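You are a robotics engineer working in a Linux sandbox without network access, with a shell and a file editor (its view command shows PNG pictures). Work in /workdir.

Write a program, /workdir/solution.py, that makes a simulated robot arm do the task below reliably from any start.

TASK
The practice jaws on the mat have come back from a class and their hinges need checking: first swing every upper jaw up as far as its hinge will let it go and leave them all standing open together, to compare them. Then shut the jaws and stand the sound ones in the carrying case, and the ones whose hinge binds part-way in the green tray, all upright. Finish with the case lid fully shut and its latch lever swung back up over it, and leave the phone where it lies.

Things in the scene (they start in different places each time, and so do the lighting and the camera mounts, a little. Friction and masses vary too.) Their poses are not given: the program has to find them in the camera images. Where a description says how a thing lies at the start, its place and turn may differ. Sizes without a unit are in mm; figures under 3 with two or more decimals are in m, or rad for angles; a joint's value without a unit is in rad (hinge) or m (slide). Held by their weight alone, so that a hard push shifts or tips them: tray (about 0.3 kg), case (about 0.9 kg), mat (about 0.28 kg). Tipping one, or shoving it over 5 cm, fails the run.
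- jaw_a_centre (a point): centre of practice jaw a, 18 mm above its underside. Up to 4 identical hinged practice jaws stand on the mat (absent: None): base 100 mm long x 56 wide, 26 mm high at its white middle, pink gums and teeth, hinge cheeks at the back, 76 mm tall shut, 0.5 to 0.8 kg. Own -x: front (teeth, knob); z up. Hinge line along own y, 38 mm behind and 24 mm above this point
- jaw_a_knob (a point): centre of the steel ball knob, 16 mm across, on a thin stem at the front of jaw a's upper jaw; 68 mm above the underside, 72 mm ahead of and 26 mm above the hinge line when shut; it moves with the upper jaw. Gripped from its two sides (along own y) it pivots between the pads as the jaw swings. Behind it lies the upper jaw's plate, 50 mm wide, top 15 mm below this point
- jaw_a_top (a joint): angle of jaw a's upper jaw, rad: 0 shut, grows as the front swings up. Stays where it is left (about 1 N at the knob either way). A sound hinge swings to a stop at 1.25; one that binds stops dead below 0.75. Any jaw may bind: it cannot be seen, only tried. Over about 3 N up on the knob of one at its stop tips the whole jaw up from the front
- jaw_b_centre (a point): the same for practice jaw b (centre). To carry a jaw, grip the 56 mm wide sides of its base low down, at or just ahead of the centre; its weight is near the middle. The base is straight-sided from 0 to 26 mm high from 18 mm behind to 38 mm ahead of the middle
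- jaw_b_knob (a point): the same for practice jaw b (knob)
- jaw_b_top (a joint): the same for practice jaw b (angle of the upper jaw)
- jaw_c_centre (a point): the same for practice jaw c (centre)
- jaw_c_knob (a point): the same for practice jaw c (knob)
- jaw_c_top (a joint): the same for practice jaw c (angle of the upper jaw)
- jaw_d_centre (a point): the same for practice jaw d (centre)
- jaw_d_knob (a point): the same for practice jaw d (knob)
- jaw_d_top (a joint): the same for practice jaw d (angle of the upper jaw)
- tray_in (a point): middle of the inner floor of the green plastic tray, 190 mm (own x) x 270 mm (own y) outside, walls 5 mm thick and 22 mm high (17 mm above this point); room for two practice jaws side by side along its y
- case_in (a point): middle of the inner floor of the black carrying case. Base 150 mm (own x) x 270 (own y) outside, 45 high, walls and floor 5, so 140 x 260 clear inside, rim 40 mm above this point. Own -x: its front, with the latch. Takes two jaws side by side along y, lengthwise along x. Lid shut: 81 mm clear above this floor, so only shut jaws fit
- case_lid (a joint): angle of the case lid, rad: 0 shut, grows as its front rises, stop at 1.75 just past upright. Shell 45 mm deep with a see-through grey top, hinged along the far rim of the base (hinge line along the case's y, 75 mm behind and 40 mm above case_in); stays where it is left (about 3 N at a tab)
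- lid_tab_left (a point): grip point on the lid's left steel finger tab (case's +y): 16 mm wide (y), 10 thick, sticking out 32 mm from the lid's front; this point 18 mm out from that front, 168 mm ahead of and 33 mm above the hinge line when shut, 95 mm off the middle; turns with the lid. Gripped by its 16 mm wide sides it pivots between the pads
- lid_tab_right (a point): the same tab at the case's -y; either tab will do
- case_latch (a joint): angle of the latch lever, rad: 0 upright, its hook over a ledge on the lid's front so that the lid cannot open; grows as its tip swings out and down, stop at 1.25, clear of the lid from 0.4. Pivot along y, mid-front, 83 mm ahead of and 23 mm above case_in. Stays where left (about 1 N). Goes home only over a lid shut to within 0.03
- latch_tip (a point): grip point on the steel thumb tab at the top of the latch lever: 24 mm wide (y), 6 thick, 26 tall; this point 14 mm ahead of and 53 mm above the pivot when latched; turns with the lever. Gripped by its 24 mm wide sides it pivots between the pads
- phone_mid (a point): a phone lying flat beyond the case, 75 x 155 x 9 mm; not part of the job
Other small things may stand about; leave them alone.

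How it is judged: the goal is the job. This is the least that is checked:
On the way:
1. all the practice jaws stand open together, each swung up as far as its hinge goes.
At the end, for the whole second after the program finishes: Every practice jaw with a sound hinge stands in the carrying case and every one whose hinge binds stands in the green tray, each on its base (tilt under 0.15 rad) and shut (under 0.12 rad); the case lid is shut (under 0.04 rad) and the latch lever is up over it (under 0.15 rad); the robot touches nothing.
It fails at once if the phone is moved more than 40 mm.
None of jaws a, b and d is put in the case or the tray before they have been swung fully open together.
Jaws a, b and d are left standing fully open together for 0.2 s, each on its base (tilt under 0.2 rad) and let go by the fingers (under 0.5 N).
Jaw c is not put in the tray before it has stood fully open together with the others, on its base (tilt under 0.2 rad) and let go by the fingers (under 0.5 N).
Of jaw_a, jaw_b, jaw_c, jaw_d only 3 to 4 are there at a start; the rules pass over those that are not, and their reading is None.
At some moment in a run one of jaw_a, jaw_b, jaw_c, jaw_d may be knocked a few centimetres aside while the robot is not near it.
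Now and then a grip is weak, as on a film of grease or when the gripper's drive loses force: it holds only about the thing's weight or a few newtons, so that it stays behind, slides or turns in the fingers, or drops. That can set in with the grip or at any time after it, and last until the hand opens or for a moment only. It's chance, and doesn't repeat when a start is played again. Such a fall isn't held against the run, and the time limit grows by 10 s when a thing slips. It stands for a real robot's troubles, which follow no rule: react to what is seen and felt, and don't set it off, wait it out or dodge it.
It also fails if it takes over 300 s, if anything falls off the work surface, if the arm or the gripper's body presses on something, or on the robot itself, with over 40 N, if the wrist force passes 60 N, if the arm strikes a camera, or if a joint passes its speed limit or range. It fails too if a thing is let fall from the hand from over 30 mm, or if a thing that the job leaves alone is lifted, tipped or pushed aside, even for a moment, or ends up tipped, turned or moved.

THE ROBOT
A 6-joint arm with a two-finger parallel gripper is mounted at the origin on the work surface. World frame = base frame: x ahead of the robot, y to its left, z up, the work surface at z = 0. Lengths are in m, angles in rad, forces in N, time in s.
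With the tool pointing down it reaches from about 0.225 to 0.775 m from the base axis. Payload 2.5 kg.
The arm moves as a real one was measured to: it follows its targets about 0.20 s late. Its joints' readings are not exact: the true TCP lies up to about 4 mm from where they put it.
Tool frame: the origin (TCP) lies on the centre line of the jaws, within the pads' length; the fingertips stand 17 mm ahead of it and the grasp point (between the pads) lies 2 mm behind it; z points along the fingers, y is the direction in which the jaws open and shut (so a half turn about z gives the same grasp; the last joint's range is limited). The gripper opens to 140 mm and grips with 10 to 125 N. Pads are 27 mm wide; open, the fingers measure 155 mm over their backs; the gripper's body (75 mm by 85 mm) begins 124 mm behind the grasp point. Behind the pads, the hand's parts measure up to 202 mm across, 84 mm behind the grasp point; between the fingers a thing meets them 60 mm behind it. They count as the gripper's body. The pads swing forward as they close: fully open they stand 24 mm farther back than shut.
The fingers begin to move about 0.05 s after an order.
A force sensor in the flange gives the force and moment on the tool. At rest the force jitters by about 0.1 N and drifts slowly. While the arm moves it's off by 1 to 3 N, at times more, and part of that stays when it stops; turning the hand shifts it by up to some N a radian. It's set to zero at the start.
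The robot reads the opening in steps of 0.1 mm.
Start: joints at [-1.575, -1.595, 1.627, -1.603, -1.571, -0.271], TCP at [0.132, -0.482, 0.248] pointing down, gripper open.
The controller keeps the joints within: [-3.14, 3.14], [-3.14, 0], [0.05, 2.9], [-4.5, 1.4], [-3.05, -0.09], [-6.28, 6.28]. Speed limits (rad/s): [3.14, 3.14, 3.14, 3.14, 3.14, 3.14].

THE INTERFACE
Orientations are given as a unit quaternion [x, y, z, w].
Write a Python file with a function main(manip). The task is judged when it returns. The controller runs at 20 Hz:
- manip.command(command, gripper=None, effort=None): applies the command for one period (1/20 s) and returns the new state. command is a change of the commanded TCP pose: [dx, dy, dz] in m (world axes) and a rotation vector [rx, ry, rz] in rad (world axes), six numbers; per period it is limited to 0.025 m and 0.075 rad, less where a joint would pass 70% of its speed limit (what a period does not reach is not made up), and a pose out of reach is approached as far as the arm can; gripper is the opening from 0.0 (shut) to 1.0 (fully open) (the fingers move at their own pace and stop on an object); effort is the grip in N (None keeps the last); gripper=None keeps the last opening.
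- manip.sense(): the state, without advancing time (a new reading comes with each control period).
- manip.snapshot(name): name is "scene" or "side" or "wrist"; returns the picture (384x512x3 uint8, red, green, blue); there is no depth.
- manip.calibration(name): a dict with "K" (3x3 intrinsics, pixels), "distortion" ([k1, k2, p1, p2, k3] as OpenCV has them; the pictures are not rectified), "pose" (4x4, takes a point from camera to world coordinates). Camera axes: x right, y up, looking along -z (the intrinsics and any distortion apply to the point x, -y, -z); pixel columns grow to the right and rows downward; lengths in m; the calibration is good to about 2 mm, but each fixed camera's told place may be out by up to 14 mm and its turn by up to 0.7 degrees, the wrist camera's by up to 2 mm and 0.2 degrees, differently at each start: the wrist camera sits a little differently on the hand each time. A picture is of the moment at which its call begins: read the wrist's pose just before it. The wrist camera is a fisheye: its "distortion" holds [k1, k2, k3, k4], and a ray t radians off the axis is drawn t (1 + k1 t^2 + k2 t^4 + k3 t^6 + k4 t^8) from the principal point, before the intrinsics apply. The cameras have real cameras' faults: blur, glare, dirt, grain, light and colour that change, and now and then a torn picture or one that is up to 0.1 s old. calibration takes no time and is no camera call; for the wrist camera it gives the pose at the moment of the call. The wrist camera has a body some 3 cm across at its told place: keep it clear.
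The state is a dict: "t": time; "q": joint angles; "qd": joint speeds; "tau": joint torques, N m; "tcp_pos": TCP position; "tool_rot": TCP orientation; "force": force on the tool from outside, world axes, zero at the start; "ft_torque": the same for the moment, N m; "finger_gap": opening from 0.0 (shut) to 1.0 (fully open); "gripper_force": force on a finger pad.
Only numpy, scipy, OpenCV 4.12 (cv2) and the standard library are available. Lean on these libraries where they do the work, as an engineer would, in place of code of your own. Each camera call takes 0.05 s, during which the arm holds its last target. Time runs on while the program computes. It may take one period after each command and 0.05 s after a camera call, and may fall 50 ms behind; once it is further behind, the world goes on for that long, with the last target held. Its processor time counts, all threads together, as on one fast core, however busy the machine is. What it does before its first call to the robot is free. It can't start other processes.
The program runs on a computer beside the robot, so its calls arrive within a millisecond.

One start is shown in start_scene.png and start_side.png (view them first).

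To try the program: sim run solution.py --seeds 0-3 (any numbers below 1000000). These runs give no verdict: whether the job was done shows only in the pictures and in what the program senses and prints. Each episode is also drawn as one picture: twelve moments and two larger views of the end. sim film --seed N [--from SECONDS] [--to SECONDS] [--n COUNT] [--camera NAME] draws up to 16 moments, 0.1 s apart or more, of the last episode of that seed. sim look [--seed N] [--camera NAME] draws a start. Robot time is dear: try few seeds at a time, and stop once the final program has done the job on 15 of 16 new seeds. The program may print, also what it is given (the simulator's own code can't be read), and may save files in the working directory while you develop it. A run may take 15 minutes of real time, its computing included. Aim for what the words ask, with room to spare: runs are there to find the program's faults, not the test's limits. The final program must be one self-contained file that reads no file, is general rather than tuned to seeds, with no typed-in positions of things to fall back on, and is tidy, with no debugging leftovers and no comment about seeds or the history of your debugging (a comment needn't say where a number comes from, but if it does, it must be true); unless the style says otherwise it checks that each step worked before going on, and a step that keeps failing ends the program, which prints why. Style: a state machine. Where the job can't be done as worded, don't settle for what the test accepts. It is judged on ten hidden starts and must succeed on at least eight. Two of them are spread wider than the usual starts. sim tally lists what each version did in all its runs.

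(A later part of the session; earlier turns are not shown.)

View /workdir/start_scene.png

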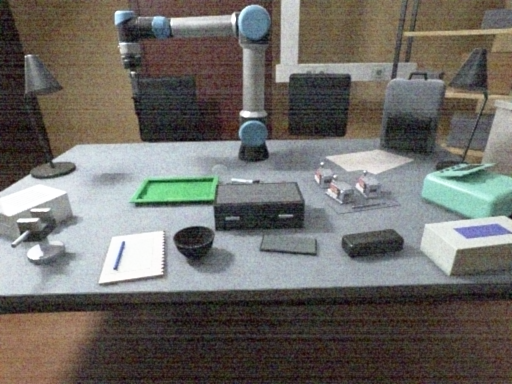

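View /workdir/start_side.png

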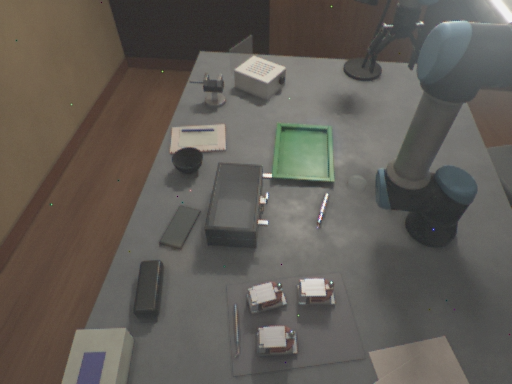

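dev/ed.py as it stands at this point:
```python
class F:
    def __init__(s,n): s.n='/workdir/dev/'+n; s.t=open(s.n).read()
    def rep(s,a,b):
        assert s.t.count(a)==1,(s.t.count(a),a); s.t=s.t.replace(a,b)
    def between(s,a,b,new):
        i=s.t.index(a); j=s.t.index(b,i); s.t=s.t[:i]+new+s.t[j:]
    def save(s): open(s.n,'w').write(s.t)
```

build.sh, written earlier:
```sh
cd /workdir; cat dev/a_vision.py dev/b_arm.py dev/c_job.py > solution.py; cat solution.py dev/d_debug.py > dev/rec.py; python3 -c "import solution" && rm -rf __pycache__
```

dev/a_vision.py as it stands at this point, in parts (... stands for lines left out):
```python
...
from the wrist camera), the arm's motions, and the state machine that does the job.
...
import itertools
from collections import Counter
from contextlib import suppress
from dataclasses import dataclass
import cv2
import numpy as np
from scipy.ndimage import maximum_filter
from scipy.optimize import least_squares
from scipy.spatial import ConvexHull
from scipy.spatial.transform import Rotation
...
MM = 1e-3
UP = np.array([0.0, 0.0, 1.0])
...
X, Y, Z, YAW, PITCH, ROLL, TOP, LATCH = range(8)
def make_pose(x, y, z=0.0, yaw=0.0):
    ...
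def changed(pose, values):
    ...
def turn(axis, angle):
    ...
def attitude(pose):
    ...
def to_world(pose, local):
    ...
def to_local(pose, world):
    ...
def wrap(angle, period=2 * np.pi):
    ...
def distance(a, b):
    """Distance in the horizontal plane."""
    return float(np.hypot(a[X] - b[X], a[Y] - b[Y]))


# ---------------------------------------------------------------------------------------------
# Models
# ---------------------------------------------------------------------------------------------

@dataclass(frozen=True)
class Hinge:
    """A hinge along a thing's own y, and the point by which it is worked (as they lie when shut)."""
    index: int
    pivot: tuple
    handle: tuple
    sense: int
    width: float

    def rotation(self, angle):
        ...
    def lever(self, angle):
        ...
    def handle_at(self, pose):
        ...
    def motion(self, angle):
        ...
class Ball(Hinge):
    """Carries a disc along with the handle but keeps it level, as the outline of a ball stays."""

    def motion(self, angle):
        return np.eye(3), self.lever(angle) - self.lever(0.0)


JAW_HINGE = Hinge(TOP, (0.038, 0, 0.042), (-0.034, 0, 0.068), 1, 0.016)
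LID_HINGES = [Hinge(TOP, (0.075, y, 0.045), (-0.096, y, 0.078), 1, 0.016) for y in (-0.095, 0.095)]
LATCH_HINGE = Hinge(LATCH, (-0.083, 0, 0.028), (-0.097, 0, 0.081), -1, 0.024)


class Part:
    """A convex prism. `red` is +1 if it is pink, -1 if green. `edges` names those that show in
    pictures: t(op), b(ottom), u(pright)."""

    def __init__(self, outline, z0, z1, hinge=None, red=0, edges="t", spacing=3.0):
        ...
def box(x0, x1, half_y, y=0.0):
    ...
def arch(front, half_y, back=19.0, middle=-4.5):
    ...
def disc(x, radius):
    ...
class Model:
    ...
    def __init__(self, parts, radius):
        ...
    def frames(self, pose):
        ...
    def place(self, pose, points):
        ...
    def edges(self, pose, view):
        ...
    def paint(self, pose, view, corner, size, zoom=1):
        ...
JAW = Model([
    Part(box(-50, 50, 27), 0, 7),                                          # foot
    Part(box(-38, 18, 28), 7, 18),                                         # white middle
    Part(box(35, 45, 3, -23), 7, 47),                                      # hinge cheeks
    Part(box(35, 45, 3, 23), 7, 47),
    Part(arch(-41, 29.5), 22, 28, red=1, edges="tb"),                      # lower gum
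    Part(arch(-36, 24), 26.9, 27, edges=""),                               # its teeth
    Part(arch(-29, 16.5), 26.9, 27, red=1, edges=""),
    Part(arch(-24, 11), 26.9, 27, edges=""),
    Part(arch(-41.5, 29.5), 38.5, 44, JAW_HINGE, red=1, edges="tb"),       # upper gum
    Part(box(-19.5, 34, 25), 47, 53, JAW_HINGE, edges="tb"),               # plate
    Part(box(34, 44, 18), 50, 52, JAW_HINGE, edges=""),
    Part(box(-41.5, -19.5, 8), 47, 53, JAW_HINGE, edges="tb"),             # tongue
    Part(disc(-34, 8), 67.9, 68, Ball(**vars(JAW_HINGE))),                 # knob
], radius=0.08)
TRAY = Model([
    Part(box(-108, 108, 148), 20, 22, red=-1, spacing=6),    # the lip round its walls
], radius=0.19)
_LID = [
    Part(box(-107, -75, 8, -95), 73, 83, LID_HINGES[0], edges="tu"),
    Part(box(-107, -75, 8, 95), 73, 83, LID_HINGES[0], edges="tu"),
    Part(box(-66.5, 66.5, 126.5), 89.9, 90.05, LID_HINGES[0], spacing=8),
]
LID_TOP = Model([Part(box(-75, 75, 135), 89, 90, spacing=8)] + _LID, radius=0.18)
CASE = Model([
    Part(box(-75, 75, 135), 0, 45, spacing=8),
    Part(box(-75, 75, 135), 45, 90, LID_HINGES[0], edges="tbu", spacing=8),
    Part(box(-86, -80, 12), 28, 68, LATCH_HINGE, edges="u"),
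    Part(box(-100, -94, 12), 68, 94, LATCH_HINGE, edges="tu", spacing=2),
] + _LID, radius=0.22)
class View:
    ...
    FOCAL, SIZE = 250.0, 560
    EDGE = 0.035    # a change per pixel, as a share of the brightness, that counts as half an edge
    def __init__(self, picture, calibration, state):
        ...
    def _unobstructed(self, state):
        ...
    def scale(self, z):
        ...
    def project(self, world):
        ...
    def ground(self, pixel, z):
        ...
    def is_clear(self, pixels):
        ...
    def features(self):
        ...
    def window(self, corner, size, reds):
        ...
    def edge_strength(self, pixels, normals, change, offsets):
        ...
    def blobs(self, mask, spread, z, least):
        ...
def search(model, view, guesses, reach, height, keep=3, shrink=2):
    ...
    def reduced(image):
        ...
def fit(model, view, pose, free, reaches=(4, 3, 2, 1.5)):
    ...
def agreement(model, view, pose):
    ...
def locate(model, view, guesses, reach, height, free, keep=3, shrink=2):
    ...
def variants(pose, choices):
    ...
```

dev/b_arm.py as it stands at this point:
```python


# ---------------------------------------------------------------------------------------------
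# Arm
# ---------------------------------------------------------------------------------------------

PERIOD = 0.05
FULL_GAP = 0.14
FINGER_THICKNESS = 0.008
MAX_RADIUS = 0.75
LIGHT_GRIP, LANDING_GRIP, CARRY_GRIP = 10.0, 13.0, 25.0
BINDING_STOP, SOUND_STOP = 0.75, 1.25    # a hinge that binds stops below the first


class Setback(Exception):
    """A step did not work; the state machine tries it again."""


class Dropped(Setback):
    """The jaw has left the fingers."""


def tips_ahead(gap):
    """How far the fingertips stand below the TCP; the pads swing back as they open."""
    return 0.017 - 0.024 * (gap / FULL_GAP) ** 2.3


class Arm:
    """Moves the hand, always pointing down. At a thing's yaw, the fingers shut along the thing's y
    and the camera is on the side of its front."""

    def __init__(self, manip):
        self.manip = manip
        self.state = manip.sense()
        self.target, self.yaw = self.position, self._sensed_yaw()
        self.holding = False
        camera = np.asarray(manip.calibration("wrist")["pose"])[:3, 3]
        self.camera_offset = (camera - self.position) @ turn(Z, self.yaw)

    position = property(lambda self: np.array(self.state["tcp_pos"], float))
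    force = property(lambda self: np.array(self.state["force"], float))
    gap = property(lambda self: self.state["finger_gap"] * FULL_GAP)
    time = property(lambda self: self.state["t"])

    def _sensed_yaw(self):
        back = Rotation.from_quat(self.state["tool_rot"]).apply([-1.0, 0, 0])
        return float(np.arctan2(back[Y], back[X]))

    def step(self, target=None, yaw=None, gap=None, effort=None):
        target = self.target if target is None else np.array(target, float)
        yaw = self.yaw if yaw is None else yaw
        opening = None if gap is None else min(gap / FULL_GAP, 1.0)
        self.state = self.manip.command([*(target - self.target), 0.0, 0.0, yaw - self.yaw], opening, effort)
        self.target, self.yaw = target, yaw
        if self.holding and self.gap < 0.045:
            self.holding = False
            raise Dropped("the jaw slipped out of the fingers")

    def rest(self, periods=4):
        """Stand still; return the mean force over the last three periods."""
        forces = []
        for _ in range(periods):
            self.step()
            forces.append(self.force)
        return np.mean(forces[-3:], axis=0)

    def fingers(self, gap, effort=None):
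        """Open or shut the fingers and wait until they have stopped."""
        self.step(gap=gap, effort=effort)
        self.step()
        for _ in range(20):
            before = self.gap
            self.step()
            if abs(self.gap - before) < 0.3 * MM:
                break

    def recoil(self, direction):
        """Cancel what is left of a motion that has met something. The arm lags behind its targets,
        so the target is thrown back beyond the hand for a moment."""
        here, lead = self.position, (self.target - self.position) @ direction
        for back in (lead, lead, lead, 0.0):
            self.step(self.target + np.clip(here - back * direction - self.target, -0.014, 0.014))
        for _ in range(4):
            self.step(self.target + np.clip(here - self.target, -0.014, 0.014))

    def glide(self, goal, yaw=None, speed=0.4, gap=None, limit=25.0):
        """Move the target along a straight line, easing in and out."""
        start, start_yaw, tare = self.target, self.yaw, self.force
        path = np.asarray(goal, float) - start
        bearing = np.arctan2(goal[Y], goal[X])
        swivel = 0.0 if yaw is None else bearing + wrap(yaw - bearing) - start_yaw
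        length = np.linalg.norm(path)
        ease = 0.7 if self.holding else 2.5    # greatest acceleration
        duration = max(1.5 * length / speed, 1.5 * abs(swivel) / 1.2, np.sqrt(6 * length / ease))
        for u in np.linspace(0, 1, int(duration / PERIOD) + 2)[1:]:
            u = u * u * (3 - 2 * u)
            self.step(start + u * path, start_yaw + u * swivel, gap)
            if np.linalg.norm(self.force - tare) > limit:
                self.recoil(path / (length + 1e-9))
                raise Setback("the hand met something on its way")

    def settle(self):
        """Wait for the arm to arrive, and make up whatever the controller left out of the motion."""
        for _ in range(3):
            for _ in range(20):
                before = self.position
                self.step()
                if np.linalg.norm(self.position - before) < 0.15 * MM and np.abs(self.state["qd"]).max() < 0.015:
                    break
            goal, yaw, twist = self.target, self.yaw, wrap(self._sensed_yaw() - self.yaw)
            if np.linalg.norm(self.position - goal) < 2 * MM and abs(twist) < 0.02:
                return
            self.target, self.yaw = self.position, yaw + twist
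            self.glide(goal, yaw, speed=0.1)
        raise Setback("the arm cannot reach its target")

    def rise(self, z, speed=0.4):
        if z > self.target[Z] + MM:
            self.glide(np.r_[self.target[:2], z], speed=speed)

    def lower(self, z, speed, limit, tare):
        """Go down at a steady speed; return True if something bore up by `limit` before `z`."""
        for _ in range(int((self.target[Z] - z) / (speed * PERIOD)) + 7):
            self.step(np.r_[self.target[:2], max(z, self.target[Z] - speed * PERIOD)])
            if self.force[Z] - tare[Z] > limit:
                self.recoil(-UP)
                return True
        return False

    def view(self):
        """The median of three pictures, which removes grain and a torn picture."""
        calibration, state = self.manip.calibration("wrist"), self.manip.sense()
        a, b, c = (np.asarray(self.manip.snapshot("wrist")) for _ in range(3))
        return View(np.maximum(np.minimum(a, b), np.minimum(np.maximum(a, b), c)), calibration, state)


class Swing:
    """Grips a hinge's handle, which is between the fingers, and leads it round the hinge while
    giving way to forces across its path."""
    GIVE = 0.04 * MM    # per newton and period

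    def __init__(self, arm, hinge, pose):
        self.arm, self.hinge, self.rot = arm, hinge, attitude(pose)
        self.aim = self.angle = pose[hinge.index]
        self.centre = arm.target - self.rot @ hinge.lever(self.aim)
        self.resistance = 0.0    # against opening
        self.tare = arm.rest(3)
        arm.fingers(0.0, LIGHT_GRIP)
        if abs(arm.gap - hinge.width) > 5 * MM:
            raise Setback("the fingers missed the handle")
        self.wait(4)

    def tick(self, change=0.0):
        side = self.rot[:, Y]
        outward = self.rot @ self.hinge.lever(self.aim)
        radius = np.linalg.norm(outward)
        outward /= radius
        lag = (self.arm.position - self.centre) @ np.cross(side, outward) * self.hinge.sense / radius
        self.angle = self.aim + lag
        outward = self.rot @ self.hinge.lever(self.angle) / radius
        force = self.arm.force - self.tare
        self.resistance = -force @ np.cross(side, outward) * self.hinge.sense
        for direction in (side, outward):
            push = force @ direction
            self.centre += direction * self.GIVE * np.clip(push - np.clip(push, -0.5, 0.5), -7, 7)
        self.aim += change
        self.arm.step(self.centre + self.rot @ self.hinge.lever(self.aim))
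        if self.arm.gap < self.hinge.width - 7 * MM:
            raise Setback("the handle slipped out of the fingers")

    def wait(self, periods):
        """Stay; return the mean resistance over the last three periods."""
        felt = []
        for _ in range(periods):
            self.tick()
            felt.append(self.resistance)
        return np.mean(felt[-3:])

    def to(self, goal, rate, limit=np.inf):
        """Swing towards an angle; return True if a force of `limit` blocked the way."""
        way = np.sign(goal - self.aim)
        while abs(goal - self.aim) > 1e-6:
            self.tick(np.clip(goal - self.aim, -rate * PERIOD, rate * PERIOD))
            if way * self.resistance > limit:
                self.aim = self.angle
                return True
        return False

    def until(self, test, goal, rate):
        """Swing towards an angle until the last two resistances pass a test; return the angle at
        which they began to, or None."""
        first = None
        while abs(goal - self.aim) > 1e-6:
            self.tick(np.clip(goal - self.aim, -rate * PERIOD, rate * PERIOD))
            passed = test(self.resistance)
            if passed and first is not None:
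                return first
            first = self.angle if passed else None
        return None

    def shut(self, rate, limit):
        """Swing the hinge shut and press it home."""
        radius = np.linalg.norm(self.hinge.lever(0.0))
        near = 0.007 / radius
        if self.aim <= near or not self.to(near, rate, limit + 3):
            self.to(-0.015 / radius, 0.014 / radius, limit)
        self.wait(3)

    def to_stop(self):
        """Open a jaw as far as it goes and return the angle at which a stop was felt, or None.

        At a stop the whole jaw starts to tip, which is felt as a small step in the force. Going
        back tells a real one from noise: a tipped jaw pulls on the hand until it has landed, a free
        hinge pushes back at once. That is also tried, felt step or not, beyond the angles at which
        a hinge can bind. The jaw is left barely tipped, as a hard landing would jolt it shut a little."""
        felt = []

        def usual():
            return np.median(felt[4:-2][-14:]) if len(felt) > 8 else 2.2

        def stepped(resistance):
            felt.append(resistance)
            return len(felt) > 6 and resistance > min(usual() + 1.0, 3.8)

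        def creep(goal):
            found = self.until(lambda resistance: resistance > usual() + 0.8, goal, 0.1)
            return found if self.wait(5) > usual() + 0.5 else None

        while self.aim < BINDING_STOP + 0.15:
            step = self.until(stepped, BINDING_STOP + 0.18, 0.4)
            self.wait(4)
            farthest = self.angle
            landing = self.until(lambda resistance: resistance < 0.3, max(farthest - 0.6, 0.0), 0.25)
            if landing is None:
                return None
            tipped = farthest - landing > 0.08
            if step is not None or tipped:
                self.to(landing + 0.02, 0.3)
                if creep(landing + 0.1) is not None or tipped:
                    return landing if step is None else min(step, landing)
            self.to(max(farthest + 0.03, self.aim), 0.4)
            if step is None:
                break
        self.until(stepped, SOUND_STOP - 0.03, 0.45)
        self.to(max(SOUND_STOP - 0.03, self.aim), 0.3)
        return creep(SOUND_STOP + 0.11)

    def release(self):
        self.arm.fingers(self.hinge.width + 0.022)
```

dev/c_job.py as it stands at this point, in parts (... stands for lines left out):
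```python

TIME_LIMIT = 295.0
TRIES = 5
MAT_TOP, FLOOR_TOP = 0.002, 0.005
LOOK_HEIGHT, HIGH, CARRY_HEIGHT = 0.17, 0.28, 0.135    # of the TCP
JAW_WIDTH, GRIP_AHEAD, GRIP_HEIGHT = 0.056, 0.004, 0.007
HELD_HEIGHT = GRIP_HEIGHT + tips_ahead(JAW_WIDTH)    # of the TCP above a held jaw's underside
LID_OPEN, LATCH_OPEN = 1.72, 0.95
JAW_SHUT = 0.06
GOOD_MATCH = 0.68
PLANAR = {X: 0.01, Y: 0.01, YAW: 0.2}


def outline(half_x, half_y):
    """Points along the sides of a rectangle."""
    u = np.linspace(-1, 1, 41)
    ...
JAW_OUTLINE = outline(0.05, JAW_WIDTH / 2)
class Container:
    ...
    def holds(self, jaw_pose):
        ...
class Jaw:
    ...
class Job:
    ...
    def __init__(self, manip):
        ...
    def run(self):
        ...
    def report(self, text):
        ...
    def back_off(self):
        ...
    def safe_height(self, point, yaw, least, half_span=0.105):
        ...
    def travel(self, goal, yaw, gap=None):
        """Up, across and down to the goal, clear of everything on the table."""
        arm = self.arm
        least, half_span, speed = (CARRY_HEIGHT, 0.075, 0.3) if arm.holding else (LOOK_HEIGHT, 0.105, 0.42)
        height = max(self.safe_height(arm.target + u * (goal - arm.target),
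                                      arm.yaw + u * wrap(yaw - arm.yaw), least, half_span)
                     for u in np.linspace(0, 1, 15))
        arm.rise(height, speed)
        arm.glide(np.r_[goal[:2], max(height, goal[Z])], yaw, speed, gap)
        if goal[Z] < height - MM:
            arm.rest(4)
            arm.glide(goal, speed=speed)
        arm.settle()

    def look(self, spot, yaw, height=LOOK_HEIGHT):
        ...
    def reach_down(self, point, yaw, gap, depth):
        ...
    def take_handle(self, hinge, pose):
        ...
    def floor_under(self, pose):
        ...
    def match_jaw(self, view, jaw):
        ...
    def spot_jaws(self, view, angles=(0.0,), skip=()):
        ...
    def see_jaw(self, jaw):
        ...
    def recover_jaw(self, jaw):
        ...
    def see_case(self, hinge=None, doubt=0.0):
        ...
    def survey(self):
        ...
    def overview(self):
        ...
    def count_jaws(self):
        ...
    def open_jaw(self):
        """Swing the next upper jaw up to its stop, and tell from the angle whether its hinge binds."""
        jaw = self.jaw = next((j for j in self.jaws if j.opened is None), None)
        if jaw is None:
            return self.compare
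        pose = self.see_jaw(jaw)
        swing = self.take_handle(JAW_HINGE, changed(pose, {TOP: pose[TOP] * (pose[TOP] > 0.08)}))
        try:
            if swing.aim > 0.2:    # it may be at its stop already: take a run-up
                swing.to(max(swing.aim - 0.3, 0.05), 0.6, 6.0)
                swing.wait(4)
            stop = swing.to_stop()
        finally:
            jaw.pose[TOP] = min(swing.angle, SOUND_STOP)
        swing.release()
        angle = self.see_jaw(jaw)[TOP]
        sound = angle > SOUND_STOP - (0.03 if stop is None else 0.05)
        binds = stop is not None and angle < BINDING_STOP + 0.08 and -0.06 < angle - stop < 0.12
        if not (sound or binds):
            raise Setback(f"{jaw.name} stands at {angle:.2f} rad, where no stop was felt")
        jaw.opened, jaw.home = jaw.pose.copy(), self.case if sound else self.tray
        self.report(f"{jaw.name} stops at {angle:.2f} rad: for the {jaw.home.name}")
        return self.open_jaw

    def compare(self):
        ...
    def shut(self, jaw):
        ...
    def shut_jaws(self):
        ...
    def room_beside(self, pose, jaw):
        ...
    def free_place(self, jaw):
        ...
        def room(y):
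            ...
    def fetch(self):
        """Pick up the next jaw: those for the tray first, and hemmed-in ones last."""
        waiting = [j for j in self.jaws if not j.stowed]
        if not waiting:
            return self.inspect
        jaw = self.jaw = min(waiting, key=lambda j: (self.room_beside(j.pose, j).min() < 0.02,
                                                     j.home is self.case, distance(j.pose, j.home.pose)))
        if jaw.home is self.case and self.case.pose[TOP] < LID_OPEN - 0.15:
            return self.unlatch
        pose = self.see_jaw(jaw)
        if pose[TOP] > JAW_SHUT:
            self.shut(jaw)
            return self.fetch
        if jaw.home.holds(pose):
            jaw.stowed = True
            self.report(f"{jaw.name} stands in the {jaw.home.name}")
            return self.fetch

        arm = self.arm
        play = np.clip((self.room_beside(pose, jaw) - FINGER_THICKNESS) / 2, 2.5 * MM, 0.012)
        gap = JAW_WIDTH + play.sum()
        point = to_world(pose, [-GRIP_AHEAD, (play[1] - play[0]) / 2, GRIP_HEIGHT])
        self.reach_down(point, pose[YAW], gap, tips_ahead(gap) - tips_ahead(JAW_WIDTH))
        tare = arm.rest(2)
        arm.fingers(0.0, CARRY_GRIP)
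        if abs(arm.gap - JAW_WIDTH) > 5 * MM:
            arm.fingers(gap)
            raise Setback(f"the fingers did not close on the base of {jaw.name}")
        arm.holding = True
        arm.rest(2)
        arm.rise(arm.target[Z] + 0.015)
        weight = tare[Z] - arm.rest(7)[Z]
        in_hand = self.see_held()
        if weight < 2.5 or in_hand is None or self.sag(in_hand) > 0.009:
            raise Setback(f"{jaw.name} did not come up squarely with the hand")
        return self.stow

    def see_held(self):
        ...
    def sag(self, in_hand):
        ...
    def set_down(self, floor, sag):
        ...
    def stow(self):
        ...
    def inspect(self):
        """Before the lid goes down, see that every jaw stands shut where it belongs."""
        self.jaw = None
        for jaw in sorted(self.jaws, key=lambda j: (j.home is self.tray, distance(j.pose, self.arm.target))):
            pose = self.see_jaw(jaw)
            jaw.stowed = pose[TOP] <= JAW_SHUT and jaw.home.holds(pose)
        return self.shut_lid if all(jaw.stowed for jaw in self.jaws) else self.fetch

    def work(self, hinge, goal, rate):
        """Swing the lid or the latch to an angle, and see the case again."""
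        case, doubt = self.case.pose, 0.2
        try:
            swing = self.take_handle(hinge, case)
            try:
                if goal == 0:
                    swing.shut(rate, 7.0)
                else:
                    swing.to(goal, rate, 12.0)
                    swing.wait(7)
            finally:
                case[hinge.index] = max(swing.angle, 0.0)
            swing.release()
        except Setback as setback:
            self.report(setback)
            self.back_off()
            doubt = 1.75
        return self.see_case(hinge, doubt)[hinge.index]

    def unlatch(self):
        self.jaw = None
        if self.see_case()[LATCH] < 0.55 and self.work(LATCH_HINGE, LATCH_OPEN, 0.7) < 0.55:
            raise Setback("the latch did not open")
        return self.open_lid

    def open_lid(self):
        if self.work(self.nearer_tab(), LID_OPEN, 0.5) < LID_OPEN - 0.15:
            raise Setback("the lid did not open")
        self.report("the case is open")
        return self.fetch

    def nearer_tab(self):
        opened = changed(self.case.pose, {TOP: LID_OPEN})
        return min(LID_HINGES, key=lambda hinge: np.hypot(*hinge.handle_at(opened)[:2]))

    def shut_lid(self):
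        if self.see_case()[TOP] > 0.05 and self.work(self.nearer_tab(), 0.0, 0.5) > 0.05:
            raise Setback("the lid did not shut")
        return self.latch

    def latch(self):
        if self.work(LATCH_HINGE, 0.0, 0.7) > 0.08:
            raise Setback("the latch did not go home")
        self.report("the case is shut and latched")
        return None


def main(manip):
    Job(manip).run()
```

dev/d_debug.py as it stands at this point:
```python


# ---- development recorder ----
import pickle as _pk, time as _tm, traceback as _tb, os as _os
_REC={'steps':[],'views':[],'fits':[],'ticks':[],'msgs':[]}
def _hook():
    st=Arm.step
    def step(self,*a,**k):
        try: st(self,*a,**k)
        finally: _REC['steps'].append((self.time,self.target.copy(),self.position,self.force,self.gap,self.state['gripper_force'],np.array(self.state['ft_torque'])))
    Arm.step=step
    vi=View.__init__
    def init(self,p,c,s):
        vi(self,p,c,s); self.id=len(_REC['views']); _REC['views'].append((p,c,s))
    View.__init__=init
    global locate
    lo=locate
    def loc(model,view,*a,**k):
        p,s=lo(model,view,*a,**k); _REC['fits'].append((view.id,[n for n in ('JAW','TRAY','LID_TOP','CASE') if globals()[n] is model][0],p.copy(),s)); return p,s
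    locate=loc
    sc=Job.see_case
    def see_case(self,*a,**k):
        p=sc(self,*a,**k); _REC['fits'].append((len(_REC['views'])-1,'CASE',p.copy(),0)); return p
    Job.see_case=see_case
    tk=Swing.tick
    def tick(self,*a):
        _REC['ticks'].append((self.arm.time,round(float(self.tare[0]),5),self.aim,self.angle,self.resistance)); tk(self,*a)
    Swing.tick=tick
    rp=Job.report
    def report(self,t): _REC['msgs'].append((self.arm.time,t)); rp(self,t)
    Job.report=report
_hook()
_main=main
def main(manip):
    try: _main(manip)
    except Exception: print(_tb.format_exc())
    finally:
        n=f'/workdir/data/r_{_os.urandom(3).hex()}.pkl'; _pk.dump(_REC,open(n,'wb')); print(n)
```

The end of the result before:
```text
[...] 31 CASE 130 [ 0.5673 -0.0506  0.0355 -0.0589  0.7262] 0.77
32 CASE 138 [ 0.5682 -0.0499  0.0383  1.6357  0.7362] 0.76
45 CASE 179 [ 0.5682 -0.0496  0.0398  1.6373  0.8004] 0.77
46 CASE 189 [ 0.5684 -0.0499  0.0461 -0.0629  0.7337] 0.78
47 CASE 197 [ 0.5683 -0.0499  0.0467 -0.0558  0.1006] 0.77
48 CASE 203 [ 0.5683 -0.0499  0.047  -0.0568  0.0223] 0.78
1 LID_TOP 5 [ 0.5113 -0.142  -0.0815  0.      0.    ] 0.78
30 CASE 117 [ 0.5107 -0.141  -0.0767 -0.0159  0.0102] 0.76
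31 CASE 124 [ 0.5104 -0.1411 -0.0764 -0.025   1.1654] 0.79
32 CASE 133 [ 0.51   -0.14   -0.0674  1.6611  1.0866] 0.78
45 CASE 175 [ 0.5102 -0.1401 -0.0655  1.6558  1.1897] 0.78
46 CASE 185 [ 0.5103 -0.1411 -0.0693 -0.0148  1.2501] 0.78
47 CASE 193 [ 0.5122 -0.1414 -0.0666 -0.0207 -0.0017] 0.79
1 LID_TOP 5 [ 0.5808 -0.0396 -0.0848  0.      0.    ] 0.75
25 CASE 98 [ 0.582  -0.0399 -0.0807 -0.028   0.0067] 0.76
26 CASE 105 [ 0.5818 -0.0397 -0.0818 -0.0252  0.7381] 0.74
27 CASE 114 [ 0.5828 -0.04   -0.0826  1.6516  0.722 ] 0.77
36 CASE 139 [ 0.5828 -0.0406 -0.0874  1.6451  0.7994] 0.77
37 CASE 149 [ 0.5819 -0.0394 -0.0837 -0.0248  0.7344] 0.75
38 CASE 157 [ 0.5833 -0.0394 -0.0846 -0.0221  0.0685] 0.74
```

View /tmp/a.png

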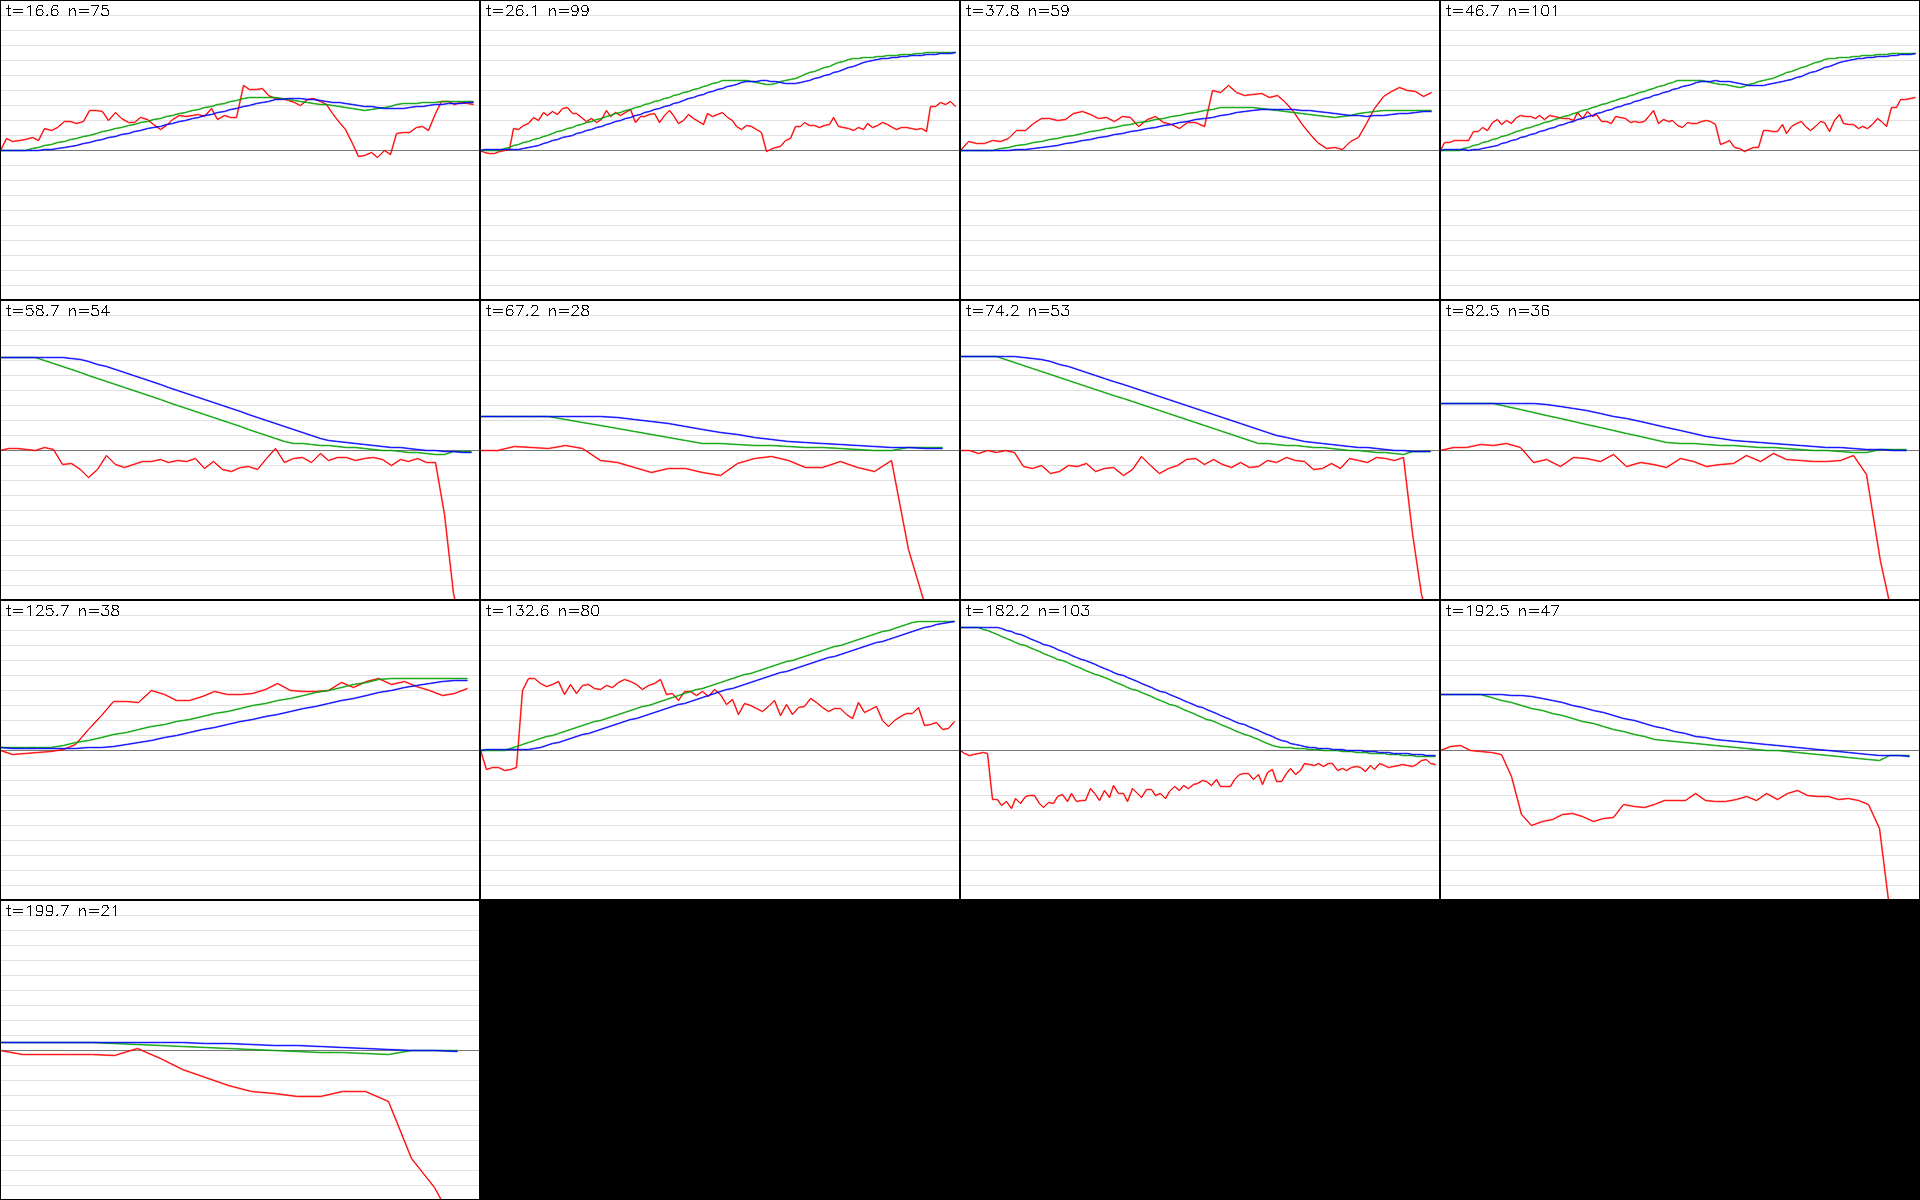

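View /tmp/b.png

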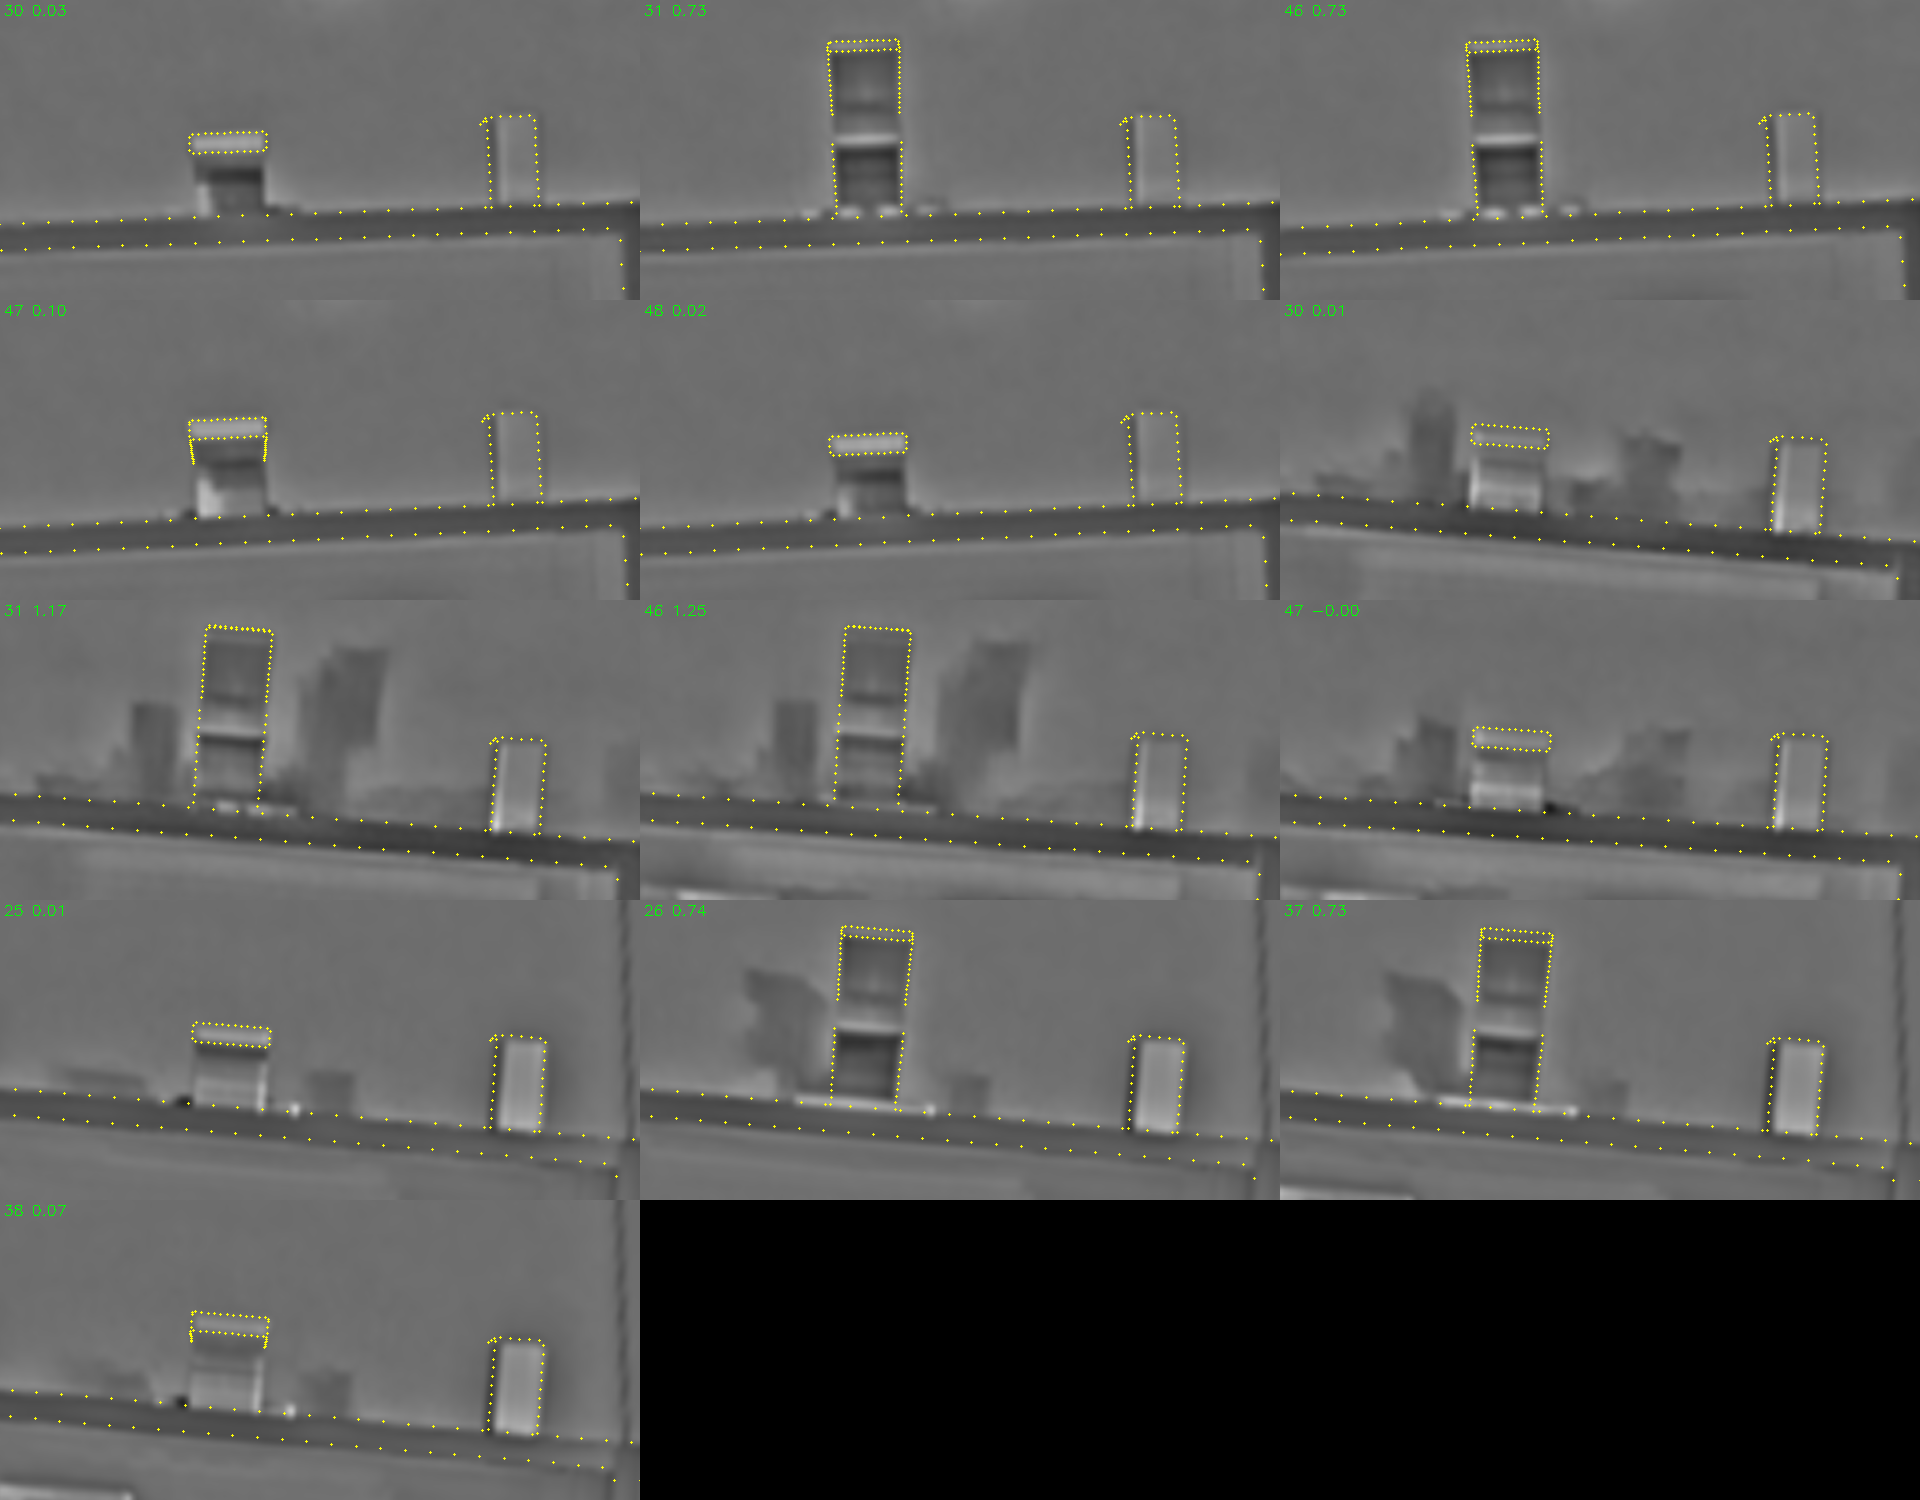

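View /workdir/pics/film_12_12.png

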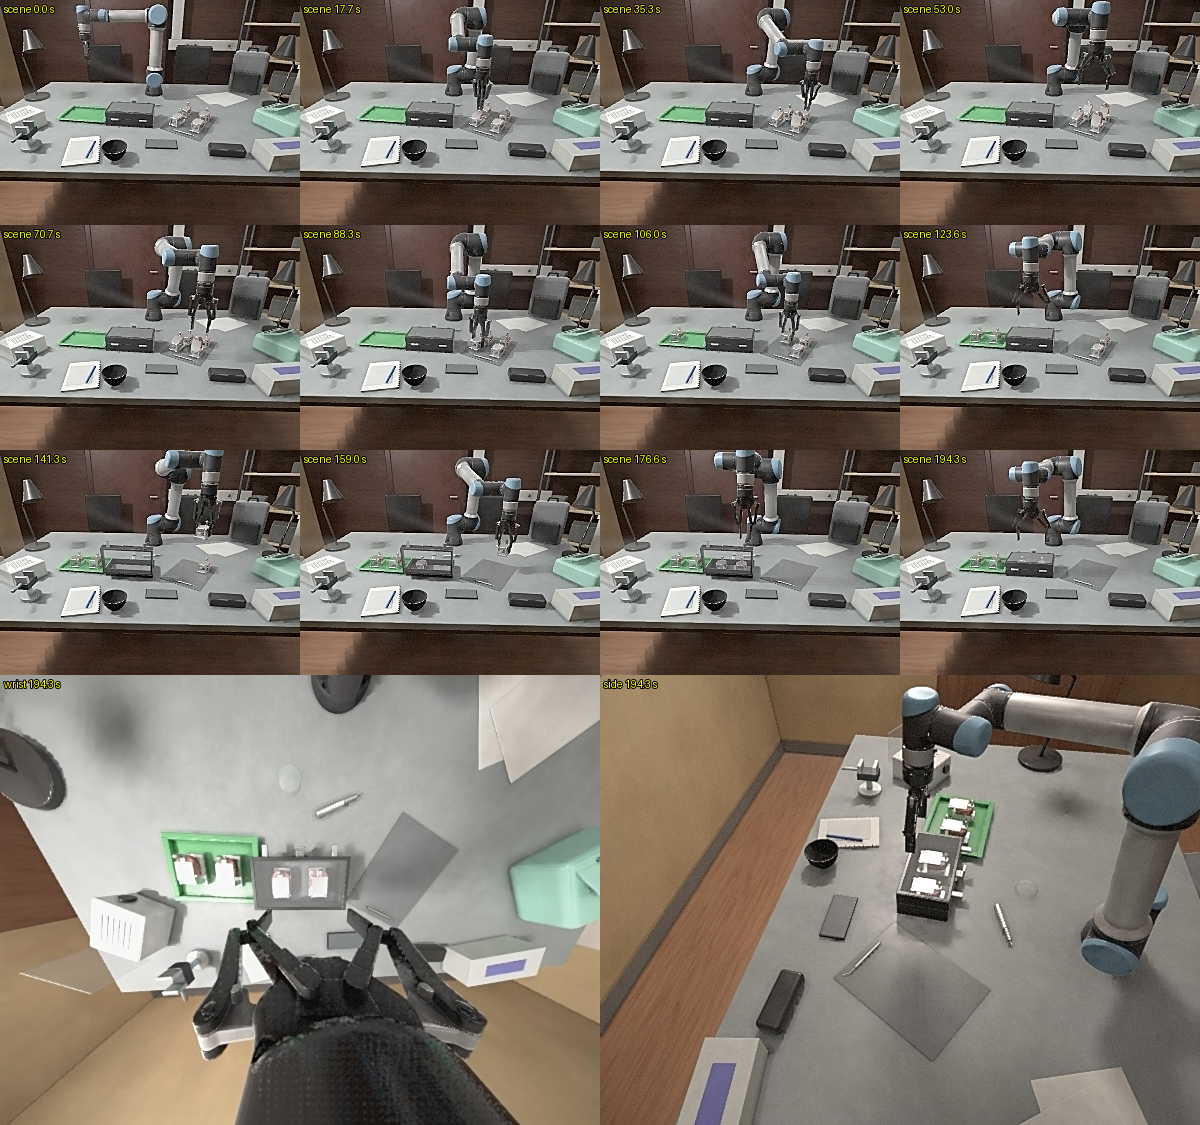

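```bash
cd /workdir; python3 - <<'E'
import sys;sys.path.insert(0,'dev')
from ed import F
f=F('a_vision.py')
f.rep("    width: float\n","    width: float     # of the handle\n    effort: float    # more lets it creep less between the pads, but makes it stiffer to pivot\n")
f.rep("(-0.034, 0, 0.068), 1, 0.016)","(-0.034, 0, 0.068), 1, 0.016, 10.0)")
f.rep("(-0.096, y, 0.078), 1, 0.016)","(-0.096, y, 0.077), 1, 0.016, 17.0)")
f.rep("(-0.097, 0, 0.081), -1, 0.024)","(-0.100, 0, 0.081), -1, 0.024, 10.0)")
f.save()
f=F('b_arm.py')
f.rep("LIGHT_GRIP, LANDING_GRIP, CARRY_GRIP = 10.0, 13.0, 25.0","LANDING_GRIP, CARRY_GRIP = 13.0, 25.0")
f.rep("arm.fingers(0.0, LIGHT_GRIP)","arm.fingers(0.0, hinge.effort)")
f.between("    def shut(self","    def to_stop",'''    def shut(self, rate, limit):
        """Swing the hinge shut and press it home; return True if it was felt to stop."""
        radius = np.linalg.norm(self.hinge.lever(0.0))
        near = 0.006 / radius
        stopped = self.aim > near and self.to(near, rate, limit + 3)
        stopped = stopped or self.to(-0.022 / radius, 0.014 / radius, limit)
        self.wait(3)
        return stopped

''')
f.between("        def usual():","        self.until(stepped, SOUND_STOP",'''        def usual():
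            return min(np.median(felt[4:-2][-14:]), 2.6) if len(felt) > 8 else 2.2

        def stepped(resistance):
            felt.append(resistance)
            return len(felt) > 6 and resistance > usual() + 1.0

        def creep(goal):
            found = self.until(lambda resistance: resistance > usual() + 0.8, goal, 0.1)
            return found if self.wait(5) > usual() + 0.5 else None

        while self.aim < BINDING_STOP + 0.15:
            step = self.until(stepped, BINDING_STOP + 0.18, 0.4)
            self.wait(4)
            farthest = self.angle
            landing = self.until(lambda resistance: resistance < usual() - 1.0, max(farthest - 0.6, 0.0), 0.25)
            if landing is None:
                return None
            tipped = farthest - landing > 0.1
            if step is not None or tipped:
                self.to(landing + 0.02, 0.3)
                if creep(landing + 0.11) is not None:
                    return landing if step is None else min(step, landing)
                if tipped:
                    return None
            self.to(max(farthest + 0.03, self.aim), 0.4)
            if step is None:
                break
''')
f.save()
f=F('c_job.py')
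f.rep("LID_OPEN, LATCH_OPEN = 1.72, 0.95","LID_OPEN, LATCH_OPEN = 1.71, 0.8")
f.rep("angle < BINDING_STOP + 0.08 and","angle < BINDING_STOP + 0.05 and")
f.between("    def see_case(","    # States",'''    def see_case(self, hinge, doubt=0.1):
        """Measure the case and the angle of one of its hinges, which is in doubt by up to so much."""
        case = self.case.pose
        if hinge is LATCH_HINGE:
            ahead, height = 0.13, LOOK_HEIGHT
        else:
            ahead, height = (-0.02, HIGH) if case[TOP] + doubt > 0.3 else (0.03, 0.2)
        view = self.look(to_world(case, [-ahead, 0, 0]), case[YAW], height)
        angles = case[hinge.index] + np.arange(-doubt, doubt + 0.01, 0.025)
        guesses = variants(case, {hinge.index: np.unique(angles.clip(0, 1.75))})
        guesses = sorted(guesses, key=lambda pose: -agreement(CASE, view, pose))[:3]
        case, score = locate(CASE, view, guesses, 0.015, 0.06, {**PLANAR, hinge.index: 0.1})
        if score < 0.55:
            raise Setback("the case is not where it was")
        self.case.pose = changed(case, {hinge.index: max(case[hinge.index], 0.0)})
        return self.case.pose[hinge.index]

''')
f.between("    def work(","\n\ndef main",'''    def work(self, hinge, goal, rate):
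        """Swing the lid or the latch, just seen, to an angle, and return the angle then seen."""
        case, doubt = self.case.pose, 1.75
        swing = self.take_handle(hinge, case)
        try:
            if goal == 0:
                if not swing.shut(rate, 7.0):
                    raise Setback("it was not felt to go home")
            else:
                swing.to(goal, rate, 12.0)
                swing.wait(7)
            doubt = 0.2
        finally:
            case[hinge.index] = max(swing.angle, 0.0)
            swing.release()
            self.see_case(hinge, doubt)
        return self.case.pose[hinge.index]

    def nearer_tab(self):
        opened = changed(self.case.pose, {TOP: LID_OPEN})
        return min(LID_HINGES, key=lambda hinge: np.hypot(*hinge.handle_at(opened)[:2]))

    def unlatch(self):
        self.jaw = None
        if self.case.pose[TOP] < 0.2:
            self.see_case(LID_HINGES[0])
            if self.case.pose[LATCH] < LATCH_CLEAR and self.work(LATCH_HINGE, LATCH_OPEN, 0.7) < LATCH_CLEAR:
                raise Setback("the latch did not open")
        return self.open_lid

    def open_lid(self):
        if self.work(self.nearer_tab(), LID_OPEN, 0.5) < LID_CLEAR:
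            raise Setback("the lid did not open")
        self.report("the case is open")
        return self.fetch

    def shut_lid(self):
        tab = self.nearer_tab()
        self.see_case(tab)
        if self.work(tab, 0.0, 0.5) > 0.05:
            raise Setback("the lid did not shut")
        return self.latch

    def latch(self):
        self.see_case(LATCH_HINGE, 0.2)
        for _ in range(2):
            if self.work(LATCH_HINGE, 0.0, 0.7) < 0.075:
                self.report("the case is shut and latched")
                return None
        raise Setback("the latch did not go home", then=self.shut_lid)
''')
f.rep("self.case.pose[TOP] < LID_OPEN - 0.15:\n            return self.unlatch","self.case.pose[TOP] < LID_CLEAR:\n            return self.unlatch")
f.rep("JAW_SHUT = 0.06\n","LID_CLEAR, LATCH_CLEAR, JAW_SHUT = 1.55, 0.55, 0.06\n")
f.rep('''times")
                    return
''','''times")
                    return
                state = setback.then or state
''')
f.between("        height = max(self.safe_height(arm.target + u","        if goal[Z] < height - MM",'''
        def height_for(route):
            stops = [(arm.target, arm.yaw)] + [(point, arm.yaw + wrap(yaw - arm.yaw)) for point in route]
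            return max(self.safe_height(a + u * (b - a), a_yaw + u * (b_yaw - a_yaw), least, half_span)
                       for (a, a_yaw), (b, b_yaw) in itertools.pairwise(stops) for u in np.linspace(0, 1, 15))

        routes = [[goal]]
        if arm.holding:    # rather round the open lid than over it
            beside = to_local(self.case.pose, arm.target)
            routes.append([to_world(self.case.pose, np.r_[-0.02, beside[1:]]), goal])
        route = min(routes, key=height_for)
        height = height_for(route)
        arm.rise(height, speed)
        for point in route:
            arm.glide(np.r_[point[:2], max(height, goal[Z])], yaw, speed, gap)
''')
f.save()
f=F('b_arm.py')
f.rep('''    """A step did not work; the state machine tries it again."""
''','''    """A step did not work. The state machine tries it again, or goes back to the state `then`."""

    def __init__(self, reason, then=None):
        super().__init__(reason)
        self.then = then
''')
f.save()
f=F('d_debug.py')
f.between("    sc=Job.see_case","    tk=Swing","")
f.save()
E
sh dev/build.sh; time sim run dev/rec.py --seeds 20-23
```

```text
seed 20: ran (191.43 s, 5.28 s of it while the program computed)
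  peaks (forces smoothed over 0.04 s; joint_speed as a share of its limit): {'wrist_N': 29.64, 'joint_speed': 0.5}
  printed:
       9.8 s  found the case, the tray and 4 jaws
      20.9 s  jaw 1 stops at 1.24 rad: for the case
      29.7 s  jaw 2 stops at 0.45 rad: for the tray
      40.3 s  jaw 3 stops at 1.24 rad: for the case
      49.8 s  jaw 4 stops at 0.63 rad: for the tray
      51.3 s  all the jaws stand open together
      82.8 s  all the jaws are shut
      97.6 s  jaw 4 stands in the tray
     113.8 s  jaw 2 stands in the tray
     131.0 s  the case is open
     147.0 s  jaw 1 stands in the case
     162.0 s  jaw 3 stands in the case
     189.9 s  the case is shut and latched
     189.9 s  done
    /workdir/data/r_1e641e.pkl
seed 21: ran (205.62 s, 7.67 s of it while the program computed)
  peaks (forces smoothed over 0.04 s; joint_speed as a share of its limit): {'wrist_N': 32.21, 'joint_speed': 0.5}
  printed:
      12.6 s  found the case, the tray and 4 jaws
      23.6 s  jaw 1 stops at 1.25 rad: for the case
      33.7 s  jaw 2 stops at 1.25 rad: for the case
      42.6 s  jaw 3 stops at 0.40 rad: for the tray
      52.0 s  jaw 4 stops at 0.68 rad: for the tray
      55.7 s  jaw 1 has been disturbed
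      62.5 s  jaw 1 stops at 1.24 rad: for the case
      63.8 s  all the jaws stand open together
      95.3 s  all the jaws are shut
     110.8 s  jaw 4 stands in the tray
     128.0 s  jaw 3 stands in the tray
     144.9 s  the case is open
     160.3 s  jaw 2 stands in the case
     175.5 s  jaw 1 stands in the case
     204.1 s  the case is shut and latched
     204.1 s  done
    /workdir/data/r_67a4cb.pkl
seed 22: ran (192.84 s, 5.54 s of it while the program computed)
  peaks (forces smoothed over 0.04 s; joint_speed as a share of its limit): {'wrist_N': 31.9, 'joint_speed': 0.5}
  printed:
      10.4 s  found the case, the tray and 4 jaws
      19.9 s  jaw 1 stops at 0.41 rad: for the tray
      29.5 s  jaw 2 stops at 0.61 rad: for the tray
      39.6 s  jaw 3 stops at 1.24 rad: for the case
      49.7 s  jaw 4 stops at 1.24 rad: for the case
      51.1 s  all the jaws stand open together
      82.5 s  all the jaws are shut
      98.0 s  jaw 2 stands in the tray
     115.8 s  jaw 1 stands in the tray
     132.7 s  the case is open
     148.3 s  jaw 3 stands in the case
     163.7 s  jaw 4 stands in the case
     191.3 s  the case is shut and latched
     191.3 s  done
    /workdir/data/r_780e8d.pkl
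seed 23: ran (174.13 s, 9.28 s of it while the program computed)
  peaks (forces smoothed over 0.04 s; joint_speed as a share of its limit): {'wrist_N': 37.13, 'joint_speed': 0.5}
  printed:
      11.8 s  found the case, the tray and 3 jaws
      22.5 s  jaw 1 stops at 1.24 rad: for the case
      31.5 s  jaw 2 stops at 0.40 rad: for the tray
      42.8 s  jaw 3 stops at 1.25 rad: for the case
      47.1 s  jaw 3 has been disturbed
      53.6 s  jaw 3 stops at 1.25 rad: for the case
      55.1 s  all the jaws stand open together
      80.6 s  all the jaws are shut
      96.8 s  jaw 2 stands in the tray
     114.1 s  the case is open
     130.6 s  jaw 1 stands in the case
     146.1 s  jaw 3 stands in the case
     172.6 s  the case is shut and latched
     172.6 s  done
    /workdir/data/r_ce9a27.pkl
seed 20 drawn, picture: /workdir/pics/film_16_20.png
seed 21 drawn, picture: /workdir/pics/film_16_21.png
seed 22 drawn, picture: /workdir/pics/film_16_22.png
seed 23 drawn, picture: /workdir/pics/film_16_23.png
4 run

real	4m29.584s
user	0m0.025s
sys	0m0.009s
```

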